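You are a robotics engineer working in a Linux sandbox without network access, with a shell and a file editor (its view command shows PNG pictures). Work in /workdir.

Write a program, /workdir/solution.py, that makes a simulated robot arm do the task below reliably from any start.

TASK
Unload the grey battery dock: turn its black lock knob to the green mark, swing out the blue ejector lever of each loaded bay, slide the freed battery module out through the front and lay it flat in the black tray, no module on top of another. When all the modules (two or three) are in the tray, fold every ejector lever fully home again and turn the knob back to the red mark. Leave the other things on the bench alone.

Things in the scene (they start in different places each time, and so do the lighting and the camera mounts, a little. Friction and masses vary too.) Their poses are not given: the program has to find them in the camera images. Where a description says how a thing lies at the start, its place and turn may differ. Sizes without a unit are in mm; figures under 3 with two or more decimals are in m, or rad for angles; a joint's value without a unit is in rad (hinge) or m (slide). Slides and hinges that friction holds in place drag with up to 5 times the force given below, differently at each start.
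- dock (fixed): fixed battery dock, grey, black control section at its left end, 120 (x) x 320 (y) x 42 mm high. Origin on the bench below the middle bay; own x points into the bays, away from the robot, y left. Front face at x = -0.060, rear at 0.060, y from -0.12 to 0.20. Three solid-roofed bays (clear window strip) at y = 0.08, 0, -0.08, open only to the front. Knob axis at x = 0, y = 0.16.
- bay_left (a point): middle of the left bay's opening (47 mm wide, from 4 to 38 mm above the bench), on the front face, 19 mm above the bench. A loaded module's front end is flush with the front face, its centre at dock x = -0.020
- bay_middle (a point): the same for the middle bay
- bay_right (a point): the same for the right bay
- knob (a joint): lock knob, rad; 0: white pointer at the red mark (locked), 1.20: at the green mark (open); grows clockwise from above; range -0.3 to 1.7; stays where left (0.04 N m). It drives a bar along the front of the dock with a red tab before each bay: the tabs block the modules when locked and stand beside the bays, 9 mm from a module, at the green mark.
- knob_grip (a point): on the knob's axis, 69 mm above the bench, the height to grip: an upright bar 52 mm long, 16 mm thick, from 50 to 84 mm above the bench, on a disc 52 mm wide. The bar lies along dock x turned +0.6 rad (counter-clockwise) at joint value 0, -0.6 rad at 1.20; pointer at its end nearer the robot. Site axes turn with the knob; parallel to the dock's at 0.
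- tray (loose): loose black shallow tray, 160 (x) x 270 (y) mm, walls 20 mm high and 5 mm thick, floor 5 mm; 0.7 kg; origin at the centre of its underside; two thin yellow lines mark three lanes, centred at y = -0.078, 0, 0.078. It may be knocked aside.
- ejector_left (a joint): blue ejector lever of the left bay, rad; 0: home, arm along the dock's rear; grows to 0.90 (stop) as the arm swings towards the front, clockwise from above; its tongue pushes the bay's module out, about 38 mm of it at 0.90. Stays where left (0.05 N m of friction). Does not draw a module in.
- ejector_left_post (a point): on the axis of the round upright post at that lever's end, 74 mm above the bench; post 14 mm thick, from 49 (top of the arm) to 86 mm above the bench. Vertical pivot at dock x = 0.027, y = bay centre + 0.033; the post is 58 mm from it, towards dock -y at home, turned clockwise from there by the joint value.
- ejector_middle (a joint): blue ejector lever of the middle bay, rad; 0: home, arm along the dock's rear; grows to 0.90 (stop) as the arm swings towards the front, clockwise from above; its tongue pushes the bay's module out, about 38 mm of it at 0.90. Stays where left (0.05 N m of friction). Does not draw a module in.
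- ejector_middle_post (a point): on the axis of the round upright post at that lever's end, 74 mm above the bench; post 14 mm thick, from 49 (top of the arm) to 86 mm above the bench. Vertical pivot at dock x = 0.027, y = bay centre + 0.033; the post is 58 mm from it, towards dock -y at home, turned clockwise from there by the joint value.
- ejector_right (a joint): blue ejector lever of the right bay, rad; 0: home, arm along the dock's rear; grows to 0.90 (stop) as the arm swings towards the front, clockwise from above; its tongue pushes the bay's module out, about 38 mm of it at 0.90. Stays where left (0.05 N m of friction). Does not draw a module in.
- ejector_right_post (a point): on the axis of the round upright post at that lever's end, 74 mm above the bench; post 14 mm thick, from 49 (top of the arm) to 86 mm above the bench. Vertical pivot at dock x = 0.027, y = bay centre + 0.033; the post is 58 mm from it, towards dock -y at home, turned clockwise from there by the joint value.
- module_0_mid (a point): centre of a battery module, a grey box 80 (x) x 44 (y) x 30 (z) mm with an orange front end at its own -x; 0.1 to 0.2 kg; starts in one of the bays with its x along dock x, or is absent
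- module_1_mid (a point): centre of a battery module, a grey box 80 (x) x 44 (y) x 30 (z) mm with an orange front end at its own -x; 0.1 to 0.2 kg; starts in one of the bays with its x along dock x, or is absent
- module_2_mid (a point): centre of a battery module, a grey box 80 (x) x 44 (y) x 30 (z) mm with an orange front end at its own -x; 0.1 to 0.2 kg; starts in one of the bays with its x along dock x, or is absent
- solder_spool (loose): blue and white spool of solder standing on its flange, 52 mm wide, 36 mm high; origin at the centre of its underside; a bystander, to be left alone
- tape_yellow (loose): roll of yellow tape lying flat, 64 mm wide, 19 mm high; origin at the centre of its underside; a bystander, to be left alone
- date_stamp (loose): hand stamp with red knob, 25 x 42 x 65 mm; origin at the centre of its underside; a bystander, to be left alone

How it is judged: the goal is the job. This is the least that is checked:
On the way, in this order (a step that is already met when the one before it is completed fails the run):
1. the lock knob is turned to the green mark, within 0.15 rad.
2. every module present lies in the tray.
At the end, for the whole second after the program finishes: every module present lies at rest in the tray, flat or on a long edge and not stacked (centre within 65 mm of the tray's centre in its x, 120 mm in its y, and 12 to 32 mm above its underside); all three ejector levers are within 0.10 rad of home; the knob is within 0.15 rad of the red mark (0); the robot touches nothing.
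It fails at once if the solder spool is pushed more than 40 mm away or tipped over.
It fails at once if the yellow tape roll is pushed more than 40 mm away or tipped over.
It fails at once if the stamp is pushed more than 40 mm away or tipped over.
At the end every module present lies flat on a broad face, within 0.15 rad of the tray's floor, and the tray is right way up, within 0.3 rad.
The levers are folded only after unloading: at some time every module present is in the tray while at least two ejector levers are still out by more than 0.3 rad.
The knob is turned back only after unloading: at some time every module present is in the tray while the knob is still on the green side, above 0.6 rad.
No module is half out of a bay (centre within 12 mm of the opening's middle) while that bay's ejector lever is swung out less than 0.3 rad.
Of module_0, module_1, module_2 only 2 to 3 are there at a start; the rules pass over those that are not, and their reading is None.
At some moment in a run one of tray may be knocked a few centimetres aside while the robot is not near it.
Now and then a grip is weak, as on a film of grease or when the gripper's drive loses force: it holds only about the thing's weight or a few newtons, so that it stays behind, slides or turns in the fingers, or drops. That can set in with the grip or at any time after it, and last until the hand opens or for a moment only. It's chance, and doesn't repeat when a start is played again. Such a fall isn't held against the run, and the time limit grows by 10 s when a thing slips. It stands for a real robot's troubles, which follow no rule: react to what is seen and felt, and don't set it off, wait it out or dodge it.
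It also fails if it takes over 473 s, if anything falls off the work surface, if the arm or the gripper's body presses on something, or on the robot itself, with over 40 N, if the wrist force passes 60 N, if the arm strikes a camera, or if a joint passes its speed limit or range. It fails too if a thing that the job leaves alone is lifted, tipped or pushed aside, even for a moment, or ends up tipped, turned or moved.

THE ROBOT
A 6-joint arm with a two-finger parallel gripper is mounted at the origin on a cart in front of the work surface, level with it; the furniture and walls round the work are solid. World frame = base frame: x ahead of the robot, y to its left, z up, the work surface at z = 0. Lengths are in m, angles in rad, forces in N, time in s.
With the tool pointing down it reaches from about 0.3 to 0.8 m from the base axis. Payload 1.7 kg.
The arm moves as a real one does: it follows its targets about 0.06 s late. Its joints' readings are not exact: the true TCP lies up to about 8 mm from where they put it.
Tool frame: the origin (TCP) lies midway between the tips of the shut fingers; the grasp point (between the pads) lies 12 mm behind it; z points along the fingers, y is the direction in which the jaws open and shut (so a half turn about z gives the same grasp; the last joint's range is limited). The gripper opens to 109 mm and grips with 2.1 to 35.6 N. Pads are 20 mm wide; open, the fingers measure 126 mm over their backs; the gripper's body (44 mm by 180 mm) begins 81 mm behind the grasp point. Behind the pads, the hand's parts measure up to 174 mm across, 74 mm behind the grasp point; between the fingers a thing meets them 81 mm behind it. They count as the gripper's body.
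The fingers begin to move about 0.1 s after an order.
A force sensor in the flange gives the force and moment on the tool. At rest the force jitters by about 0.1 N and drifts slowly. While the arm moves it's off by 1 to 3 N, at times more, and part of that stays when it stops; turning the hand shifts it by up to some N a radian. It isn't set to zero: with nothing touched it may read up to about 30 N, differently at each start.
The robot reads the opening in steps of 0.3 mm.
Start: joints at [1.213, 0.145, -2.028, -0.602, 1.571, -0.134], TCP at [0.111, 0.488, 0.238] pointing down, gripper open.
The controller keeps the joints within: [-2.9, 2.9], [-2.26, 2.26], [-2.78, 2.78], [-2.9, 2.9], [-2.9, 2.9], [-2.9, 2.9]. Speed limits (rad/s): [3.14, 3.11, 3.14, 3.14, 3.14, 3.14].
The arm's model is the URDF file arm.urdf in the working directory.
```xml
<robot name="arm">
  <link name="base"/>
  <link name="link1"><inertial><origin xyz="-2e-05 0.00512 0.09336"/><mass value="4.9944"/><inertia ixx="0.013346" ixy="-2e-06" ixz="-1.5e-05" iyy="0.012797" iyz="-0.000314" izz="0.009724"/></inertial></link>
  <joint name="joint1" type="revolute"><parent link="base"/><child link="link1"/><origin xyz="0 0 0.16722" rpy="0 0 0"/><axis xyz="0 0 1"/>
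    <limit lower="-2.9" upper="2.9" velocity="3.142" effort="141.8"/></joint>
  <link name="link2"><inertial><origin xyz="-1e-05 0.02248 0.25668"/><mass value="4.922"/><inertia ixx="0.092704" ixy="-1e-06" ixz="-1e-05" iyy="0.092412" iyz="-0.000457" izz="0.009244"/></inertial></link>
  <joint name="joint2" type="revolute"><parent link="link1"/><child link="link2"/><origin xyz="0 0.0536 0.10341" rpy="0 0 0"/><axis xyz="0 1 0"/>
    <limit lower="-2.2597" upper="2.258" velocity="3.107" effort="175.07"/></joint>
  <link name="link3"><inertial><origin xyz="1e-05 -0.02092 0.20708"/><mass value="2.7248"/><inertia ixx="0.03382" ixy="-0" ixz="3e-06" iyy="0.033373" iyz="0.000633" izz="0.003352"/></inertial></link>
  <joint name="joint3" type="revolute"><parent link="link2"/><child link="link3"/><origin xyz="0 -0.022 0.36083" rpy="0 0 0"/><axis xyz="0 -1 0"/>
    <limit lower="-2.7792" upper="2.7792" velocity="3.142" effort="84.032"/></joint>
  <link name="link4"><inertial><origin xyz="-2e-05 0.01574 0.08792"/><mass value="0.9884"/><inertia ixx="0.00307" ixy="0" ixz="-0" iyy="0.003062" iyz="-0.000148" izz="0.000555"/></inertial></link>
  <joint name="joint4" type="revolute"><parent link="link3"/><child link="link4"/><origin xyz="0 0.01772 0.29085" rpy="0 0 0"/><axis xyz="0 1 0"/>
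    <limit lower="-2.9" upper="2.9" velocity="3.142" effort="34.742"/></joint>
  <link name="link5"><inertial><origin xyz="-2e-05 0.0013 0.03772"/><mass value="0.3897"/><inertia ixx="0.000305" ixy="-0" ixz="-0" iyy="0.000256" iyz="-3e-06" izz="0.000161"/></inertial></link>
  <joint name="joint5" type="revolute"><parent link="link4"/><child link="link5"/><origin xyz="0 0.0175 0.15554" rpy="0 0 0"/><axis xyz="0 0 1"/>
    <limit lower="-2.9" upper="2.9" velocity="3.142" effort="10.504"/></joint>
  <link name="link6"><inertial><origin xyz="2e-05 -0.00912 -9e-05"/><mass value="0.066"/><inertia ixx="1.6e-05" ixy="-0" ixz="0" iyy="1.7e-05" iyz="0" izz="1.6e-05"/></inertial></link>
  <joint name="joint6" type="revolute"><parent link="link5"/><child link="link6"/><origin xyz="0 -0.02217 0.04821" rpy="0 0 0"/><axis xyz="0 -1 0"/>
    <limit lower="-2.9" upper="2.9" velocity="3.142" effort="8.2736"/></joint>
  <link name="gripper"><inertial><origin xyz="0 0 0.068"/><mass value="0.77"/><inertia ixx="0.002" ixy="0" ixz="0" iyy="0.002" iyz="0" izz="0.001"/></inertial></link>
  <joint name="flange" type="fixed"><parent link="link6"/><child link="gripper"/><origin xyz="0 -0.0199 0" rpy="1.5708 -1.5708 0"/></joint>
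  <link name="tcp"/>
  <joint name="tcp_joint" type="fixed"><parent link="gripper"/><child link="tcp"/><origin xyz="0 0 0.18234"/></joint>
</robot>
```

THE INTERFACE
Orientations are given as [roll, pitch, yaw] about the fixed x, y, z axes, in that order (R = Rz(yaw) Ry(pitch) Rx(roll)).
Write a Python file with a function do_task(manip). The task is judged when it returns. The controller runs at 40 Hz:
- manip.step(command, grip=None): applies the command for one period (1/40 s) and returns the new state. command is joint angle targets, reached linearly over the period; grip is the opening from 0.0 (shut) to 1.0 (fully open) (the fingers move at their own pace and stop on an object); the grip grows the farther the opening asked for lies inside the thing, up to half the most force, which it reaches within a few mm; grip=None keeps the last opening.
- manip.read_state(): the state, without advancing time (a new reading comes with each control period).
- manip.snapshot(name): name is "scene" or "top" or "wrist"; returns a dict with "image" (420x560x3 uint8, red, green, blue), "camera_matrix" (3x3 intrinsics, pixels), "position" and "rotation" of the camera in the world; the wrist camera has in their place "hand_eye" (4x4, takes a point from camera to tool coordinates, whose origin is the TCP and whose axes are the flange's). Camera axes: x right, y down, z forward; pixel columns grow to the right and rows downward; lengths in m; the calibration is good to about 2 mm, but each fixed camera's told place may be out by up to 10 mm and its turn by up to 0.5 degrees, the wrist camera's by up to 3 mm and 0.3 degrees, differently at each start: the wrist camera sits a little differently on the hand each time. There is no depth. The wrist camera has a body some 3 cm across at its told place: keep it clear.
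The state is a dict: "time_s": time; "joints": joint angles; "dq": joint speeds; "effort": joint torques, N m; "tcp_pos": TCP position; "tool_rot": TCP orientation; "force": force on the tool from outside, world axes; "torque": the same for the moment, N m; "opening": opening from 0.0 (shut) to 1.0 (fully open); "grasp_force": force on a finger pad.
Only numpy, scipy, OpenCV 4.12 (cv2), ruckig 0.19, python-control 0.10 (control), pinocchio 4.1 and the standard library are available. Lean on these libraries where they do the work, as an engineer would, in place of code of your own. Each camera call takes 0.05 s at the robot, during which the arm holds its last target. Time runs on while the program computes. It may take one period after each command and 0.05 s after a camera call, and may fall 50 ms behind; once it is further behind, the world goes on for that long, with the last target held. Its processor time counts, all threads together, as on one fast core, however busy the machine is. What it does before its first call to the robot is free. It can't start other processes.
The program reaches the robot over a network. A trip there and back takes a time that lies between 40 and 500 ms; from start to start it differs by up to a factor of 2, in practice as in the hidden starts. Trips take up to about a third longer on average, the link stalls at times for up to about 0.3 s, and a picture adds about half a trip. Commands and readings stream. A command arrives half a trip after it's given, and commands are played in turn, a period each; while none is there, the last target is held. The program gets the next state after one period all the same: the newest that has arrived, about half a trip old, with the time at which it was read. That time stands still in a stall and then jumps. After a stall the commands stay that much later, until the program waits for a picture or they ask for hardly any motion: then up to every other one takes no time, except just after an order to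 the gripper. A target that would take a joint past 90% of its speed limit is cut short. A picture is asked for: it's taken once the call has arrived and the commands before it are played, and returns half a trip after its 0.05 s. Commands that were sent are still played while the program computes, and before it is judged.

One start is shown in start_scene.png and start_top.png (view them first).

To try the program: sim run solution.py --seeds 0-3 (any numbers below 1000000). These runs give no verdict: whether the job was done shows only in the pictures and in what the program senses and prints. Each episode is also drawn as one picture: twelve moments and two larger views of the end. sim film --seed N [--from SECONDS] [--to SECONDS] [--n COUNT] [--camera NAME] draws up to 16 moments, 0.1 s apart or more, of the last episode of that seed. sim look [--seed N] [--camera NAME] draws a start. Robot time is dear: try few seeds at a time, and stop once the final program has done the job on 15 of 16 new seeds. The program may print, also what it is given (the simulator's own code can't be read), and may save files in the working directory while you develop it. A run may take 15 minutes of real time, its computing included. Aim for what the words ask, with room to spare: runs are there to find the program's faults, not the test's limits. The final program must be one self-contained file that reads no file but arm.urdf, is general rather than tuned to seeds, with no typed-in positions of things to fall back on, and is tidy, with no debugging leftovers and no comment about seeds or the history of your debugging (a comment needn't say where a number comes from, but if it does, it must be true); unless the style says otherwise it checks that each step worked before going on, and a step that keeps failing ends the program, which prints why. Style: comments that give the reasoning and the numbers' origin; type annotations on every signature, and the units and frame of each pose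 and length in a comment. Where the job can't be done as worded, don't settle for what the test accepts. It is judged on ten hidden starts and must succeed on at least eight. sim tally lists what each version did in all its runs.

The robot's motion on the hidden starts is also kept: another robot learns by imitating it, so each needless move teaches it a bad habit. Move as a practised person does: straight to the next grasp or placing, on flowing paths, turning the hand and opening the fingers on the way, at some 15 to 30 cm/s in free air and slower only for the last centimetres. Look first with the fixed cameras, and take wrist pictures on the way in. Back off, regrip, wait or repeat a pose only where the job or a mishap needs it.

```bash
cd /workdir; ls -la; sim --help; cat arm.urdf | head -5; nproc; python3 -V
```

View /workdir/start_scene.png

View /workdir/start_top.png

```text
total 644
drwxr-xr-x  3 agent agent   4096 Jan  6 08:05 .
drwxr-xr-x 23 root  root    4096 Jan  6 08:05 ..
-rw-r--r--  1 agent agent   3046 Jan  1  1970 arm.urdf
drwxr-xr-x  2 agent agent   4096 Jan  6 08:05 pics
-rw-r--r--  1 agent agent 289909 Jan  1  1970 start_scene.png
-rw-r--r--  1 agent agent 350049 Jan  1  1970 start_top.png
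usage: sim [-h] {run,look,film,tally} ...

positional arguments:
  {run,look,film,tally}

options:
  -h, --help            show this help message and exit
<robot name="arm">
  <link name="base"/>
  <link name="link1"><inertial><origin xyz="-2e-05 0.00512 0.09336"/><mass value="4.9944"/><inertia ixx="0.013346" ixy="-2e-06" ixz="-1.5e-05" iyy="0.012797" iyz="-0.000314" izz="0.009724"/></inertial></link>
  <joint name="joint1" type="revolute"><parent link="base"/><child link="link1"/><origin xyz="0 0 0.16722" rpy="0 0 0"/><axis xyz="0 0 1"/>
    <limit lower="-2.9" upper="2.9" velocity="3.142" effort="141.8"/></joint>
4
Python 3.13.15
```

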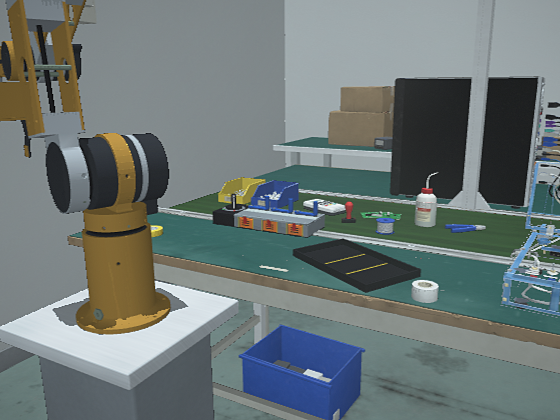

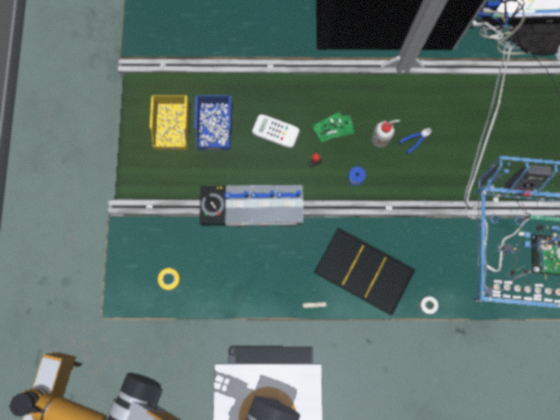

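```bash
cd /workdir; ls pics; for c in run look film tally; do sim $c --help; done; sim tally; python3 -c "import cv2,pinocchio,ruckig,scipy;print(scipy.__version__)"; python3 -c "import matplotlib"
```

```bash
cd /workdir; for s in 1 2 3; do sim look --seed $s; done; sim look --seed 1 --camera wrist; ls pics
```

```text
usage: sim run [-h] [--seeds SEEDS] [--film] program

positional arguments:
  program

options:
  -h, --help     show this help message and exit
  --seeds SEEDS
  --film
usage: sim look [-h] [--seed SEED] [--camera CAMERA]

options:
  -h, --help       show this help message and exit
  --seed SEED
  --camera CAMERA
usage: sim film [-h] [--seed SEED] [--from START] [--to STOP] [--n N]
                [--camera CAMERA]

options:
  -h, --help       show this help message and exit
  --seed SEED
  --from START
  --to STOP
  --n N
  --camera CAMERA
usage: sim tally [-h] [program]

positional arguments:
  program

options:
  -h, --help  show this help message and exit
no runs yet
1.16.1
```

```text
picture: /workdir/pics/look_1.png
picture: /workdir/pics/look_2.png
picture: /workdir/pics/look_3.png
picture: /workdir/pics/look_4.png
look_1.png
look_2.png
look_3.png
look_4.png
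```

View /workdir/pics/look_1.png

View /workdir/pics/look_2.png

View /workdir/pics/look_3.png

View /workdir/pics/look_4.png

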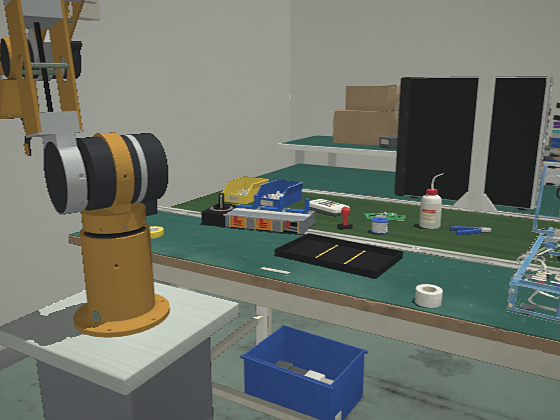

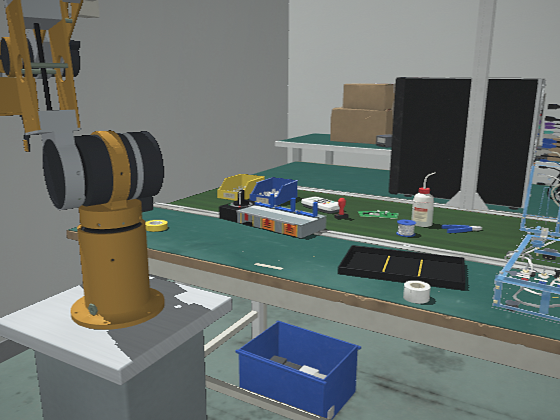

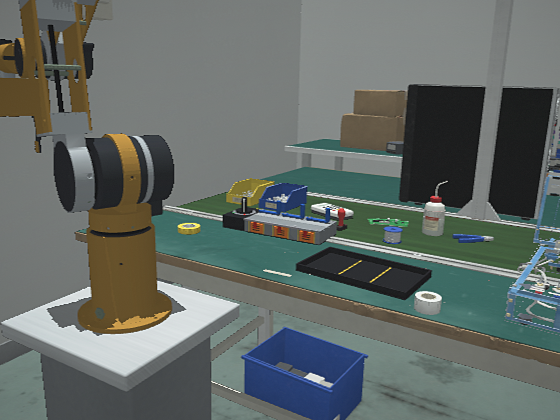

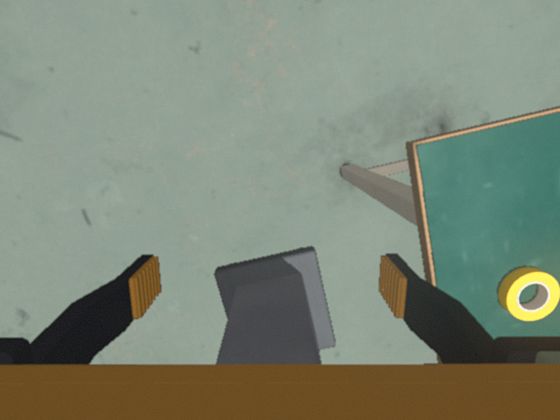

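```bash
cd /workdir; mkdir -p dev data; cat > dev/probe0.py <<'E'
import pickle, numpy as np, time
def do_task(manip):
    s=manip.read_state(); print(s)
    d={n:manip.snapshot(n) for n in ("scene","top","wrist")}
    for n in d: print(n,{k:v for k,v in d[n].items() if k!="image"})
    d['state']=s
    print(manip.read_state()['time_s'])
    pickle.dump(d,open("/workdir/data/p0_%d.pkl"%(time.time()*1000%1e9),"wb"))
E
sim run dev/probe0.py --seeds 0; ls data pics
for s in 1 2 3 4 5 6 7 8 9 10 11 12; do sim look --seed $s --camera top; done
```

```text
seed 0: ran (2.94 s)
  peaks (forces smoothed over 0.04 s; joint_speed as a share of its limit): {'wrist_N': 0.01, 'joint_speed': 0.0}
  printed:
    {'time_s': 0.0, 'joints': array([ 1.21299907,  0.14560124, -2.02912092, -0.60192808,  1.57080155,
           -0.13400275]), 'dq': array([ 0.00089149, -0.00049781, -0.00170485, -0.00020752, -0.00112386,
           -0.00022051]), 'effort': array([ 5.61504063e-03, -1.72653559e+01,  1.30499799e+01, -3.18841753e+00,
           -3.13854063e-03,  3.95308250e-03]), 'tcp_pos': array([0.11078485, 0.4871054 , 0.23765803]), 'tool_rot': array([-3.14132058e+00,  1.97913992e-03,  1.34700208e+00]), 'force': array([ 2.77794322,  4.67478413, -7.78787912]), 'torque': array([ 0.12066763, -0.15994184, -0.05190609]), 'grasp_force': 0.0, 'opening': 1.001093951093951}
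    scene {'camera_matrix': array([[501.29316811,   0.        , 281.94756034],
           [  0.        , 501.29316811, 209.43935145],
           [  0.        ,   0.        ,   1.        ]]), 'position': array([-0.61468799, -0.70195649,  0.42044642]), 'rotation': array([-1.82260688,  0.03444503, -1.06814554])}
    top {'camera_matrix': array([[515.4174842 ,   0.        , 279.71554854],
           [  0.        , 515.4174842 , 213.88600759],
           [  0.        ,   0.        ,   1.        ]]), 'position': array([ 0.30684586, -0.00222436,  1.60194794]), 'rotation': array([-2.95994614e+00, -1.77579013e-03, -1.57105036e+00])}
    wrist {'camera_matrix': array([[347.53106032,   0.        , 278.11339609],
           [  0.        , 347.53106032, 216.84404255],
           [  0.        ,   0.        ,   1.        ]]), 'hand_eye': array([[-5.12178081e-05, -9.70874708e-01, -2.39587766e-01,
             6.72578170e-02],
           [ 9.99999989e-01, -1.68878829e-05, -1.45340431e-04,
             2.83140267e-03],
           [ 1.37061218e-04, -2.39587771e-01,  9.70874699e-01,
            -1.61603661e-01],
           [ 0.00000000e+00,  0.00000000e+00,  0.00000000e+00,
             1.00000000e+00]])}
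    1.475
1 run
data:
p0_222801668.pkl

pics:
look_1.png
look_2.png
look_3.png
look_4.png
picture: /workdir/pics/look_5.png
picture: /workdir/pics/look_6.png
picture: /workdir/pics/look_7.png
picture: /workdir/pics/look_8.png
picture: /workdir/pics/look_9.png
picture: /workdir/pics/look_10.png
picture: /workdir/pics/look_11.png
picture: /workdir/pics/look_12.png
picture: /workdir/pics/look_13.png
picture: /workdir/pics/look_14.png
picture: /workdir/pics/look_15.png
picture: /workdir/pics/look_16.png
```

```bash
cd /workdir; python3 -c "
import cv2,numpy as np
ims=[cv2.resize(cv2.imread(f'pics/look_{i}.png')[110:340,130:490],None,fx=1.5,fy=1.5,interpolation=cv2.INTER_CUBIC) for i in range(5,17)]
cv2.imwrite('data/m.png',np.vstack([np.hstack(ims[i:i+3]) for i in range(0,12,3)]))
a=cv2.imread('start_top.png')[160:320,180:430];b=cv2.imread('start_scene.png')[170:300,195:445]
cv2.imwrite('data/z.png',cv2.resize(np.vstack([a,b]),None,fx=5,fy=5,interpolation=cv2.INTER_CUBIC))
"
```

View /workdir/data/m.png

View /workdir/data/z.png

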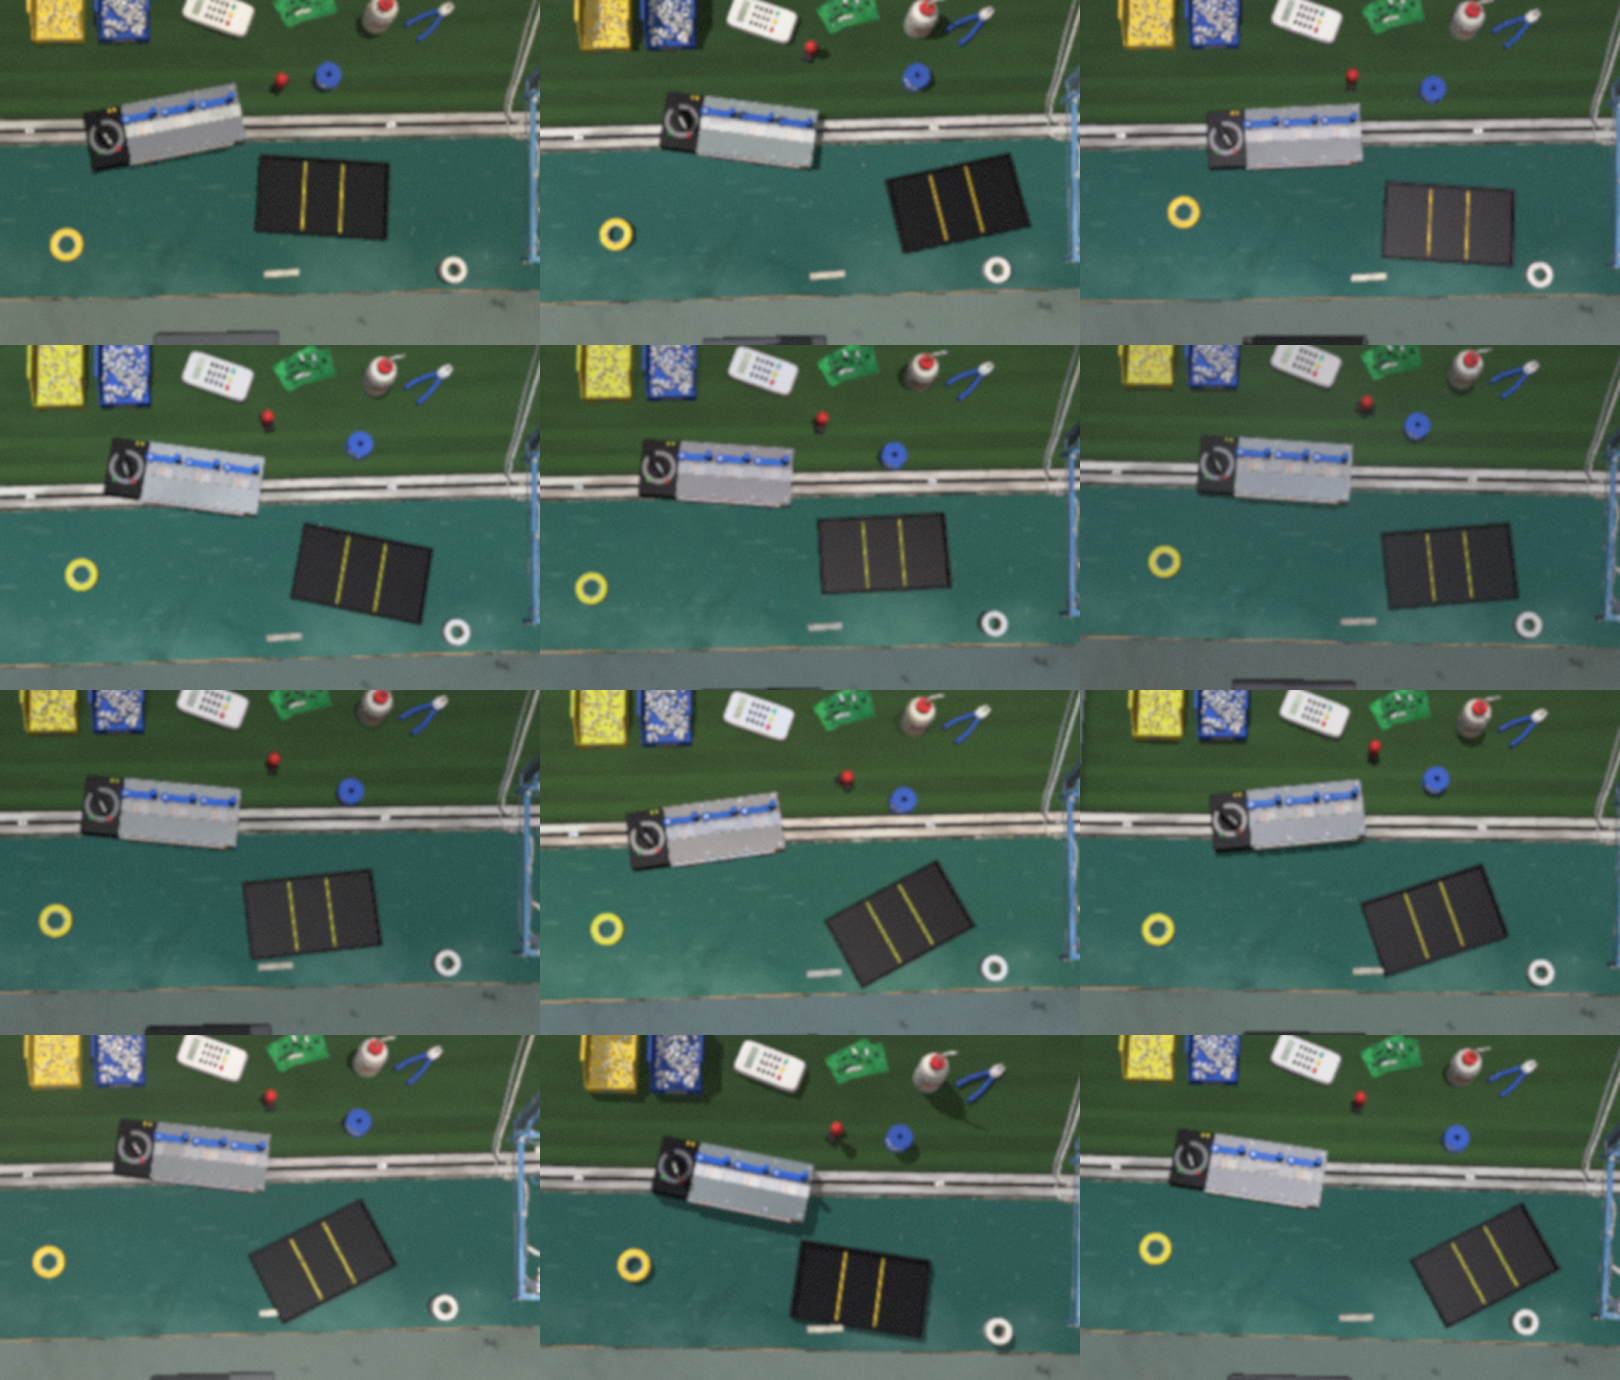

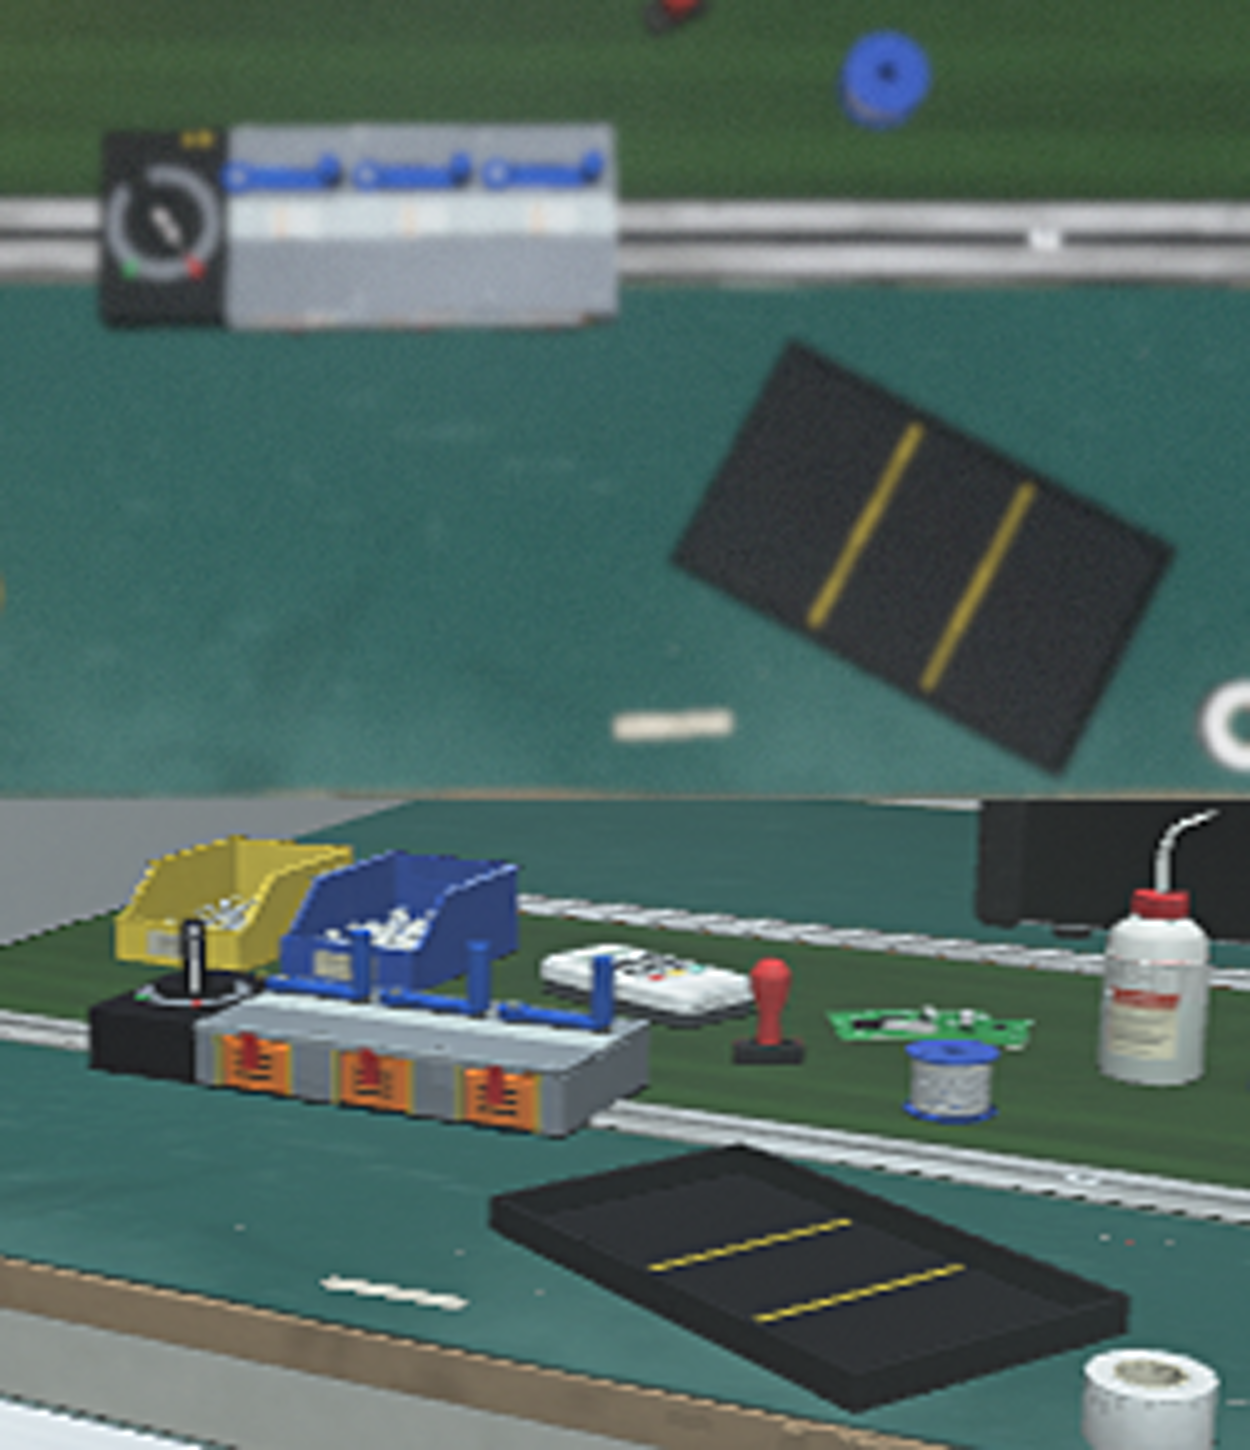

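```bash
cd /workdir; cat > dev/base.py <<'E'
import numpy as np, pinocchio as pin, pickle, time, cv2
from scipy.spatial.transform import Rotation as Rot
model=pin.buildModelFromUrdf("/workdir/arm.urdf"); data=model.createData(); TCP=model.getFrameId("tcp")
def fk(q):
    pin.framesForwardKinematics(model,data,np.array(q)); return data.oMf[TCP].homogeneous.copy()
def ik(p,q):
    T=pin.SE3(Rot.from_euler('xyz',[np.pi,0,p[3]]).as_matrix(),np.array(p[:3])); q=np.array(q)
    for i in range(30):
        pin.framesForwardKinematics(model,data,q)
        e=pin.log6(data.oMf[TCP].actInv(T)).vector
        if np.abs(e).max()<1e-7: break
        q=q+np.linalg.solve(pin.computeFrameJacobian(model,data,q,TCP),e)
    return q
class A:
    def __init__(s,m):
        s.m=m; st=m.read_state(); s.q=st['joints']; s.p=np.r_[st['tcp_pos'],st['tool_rot'][2]]; s.log=[]; s.pics=[]
    def go(s,p,T,g=None):
        p=np.array(p,float); n=int(T*40)
        for i in range(1,n+1):
            u=i/n; u=10*u**3-15*u**4+6*u**5
            pp=s.p+(p-s.p)*u
            s.q=ik(pp,s.q); s.log.append((pp,s.m.step(s.q,g)))
        s.p=p
    def snap(s,n):
        d=s.m.snapshot(n); d['state']=s.m.read_state(); d['name']=n; d['cmd']=s.p.copy(); s.pics.append(d); return d
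E
python3 - <<'E'
import pickle,glob,numpy as np,cv2
from scipy.spatial.transform import Rotation as Rot
d=pickle.load(open(glob.glob('/workdir/data/p0*')[0],'rb'))
t=d['top']; print(np.abs(t['image'][...,::-1].astype(int)-cv2.imread('/workdir/start_top.png')).mean())
R=Rot.from_euler('xyz',t['rotation']).as_matrix()
for u,v,z in [(213,204,.084),(303,225,.042),(226,225,.042),(364,271,0.005)]:
    r=R@np.linalg.inv(t['camera_matrix'])@[u,v,1]; print(t['position']+r*(z-t['position'][2])/r[2])
E
```

```text
21.612273242630387
[0.61583098 0.19543109 0.084     ]
[ 0.55873033 -0.07643275  0.042     ]
[0.55872261 0.15955255 0.042     ]
[ 0.42084487 -0.26538092  0.005     ]
```

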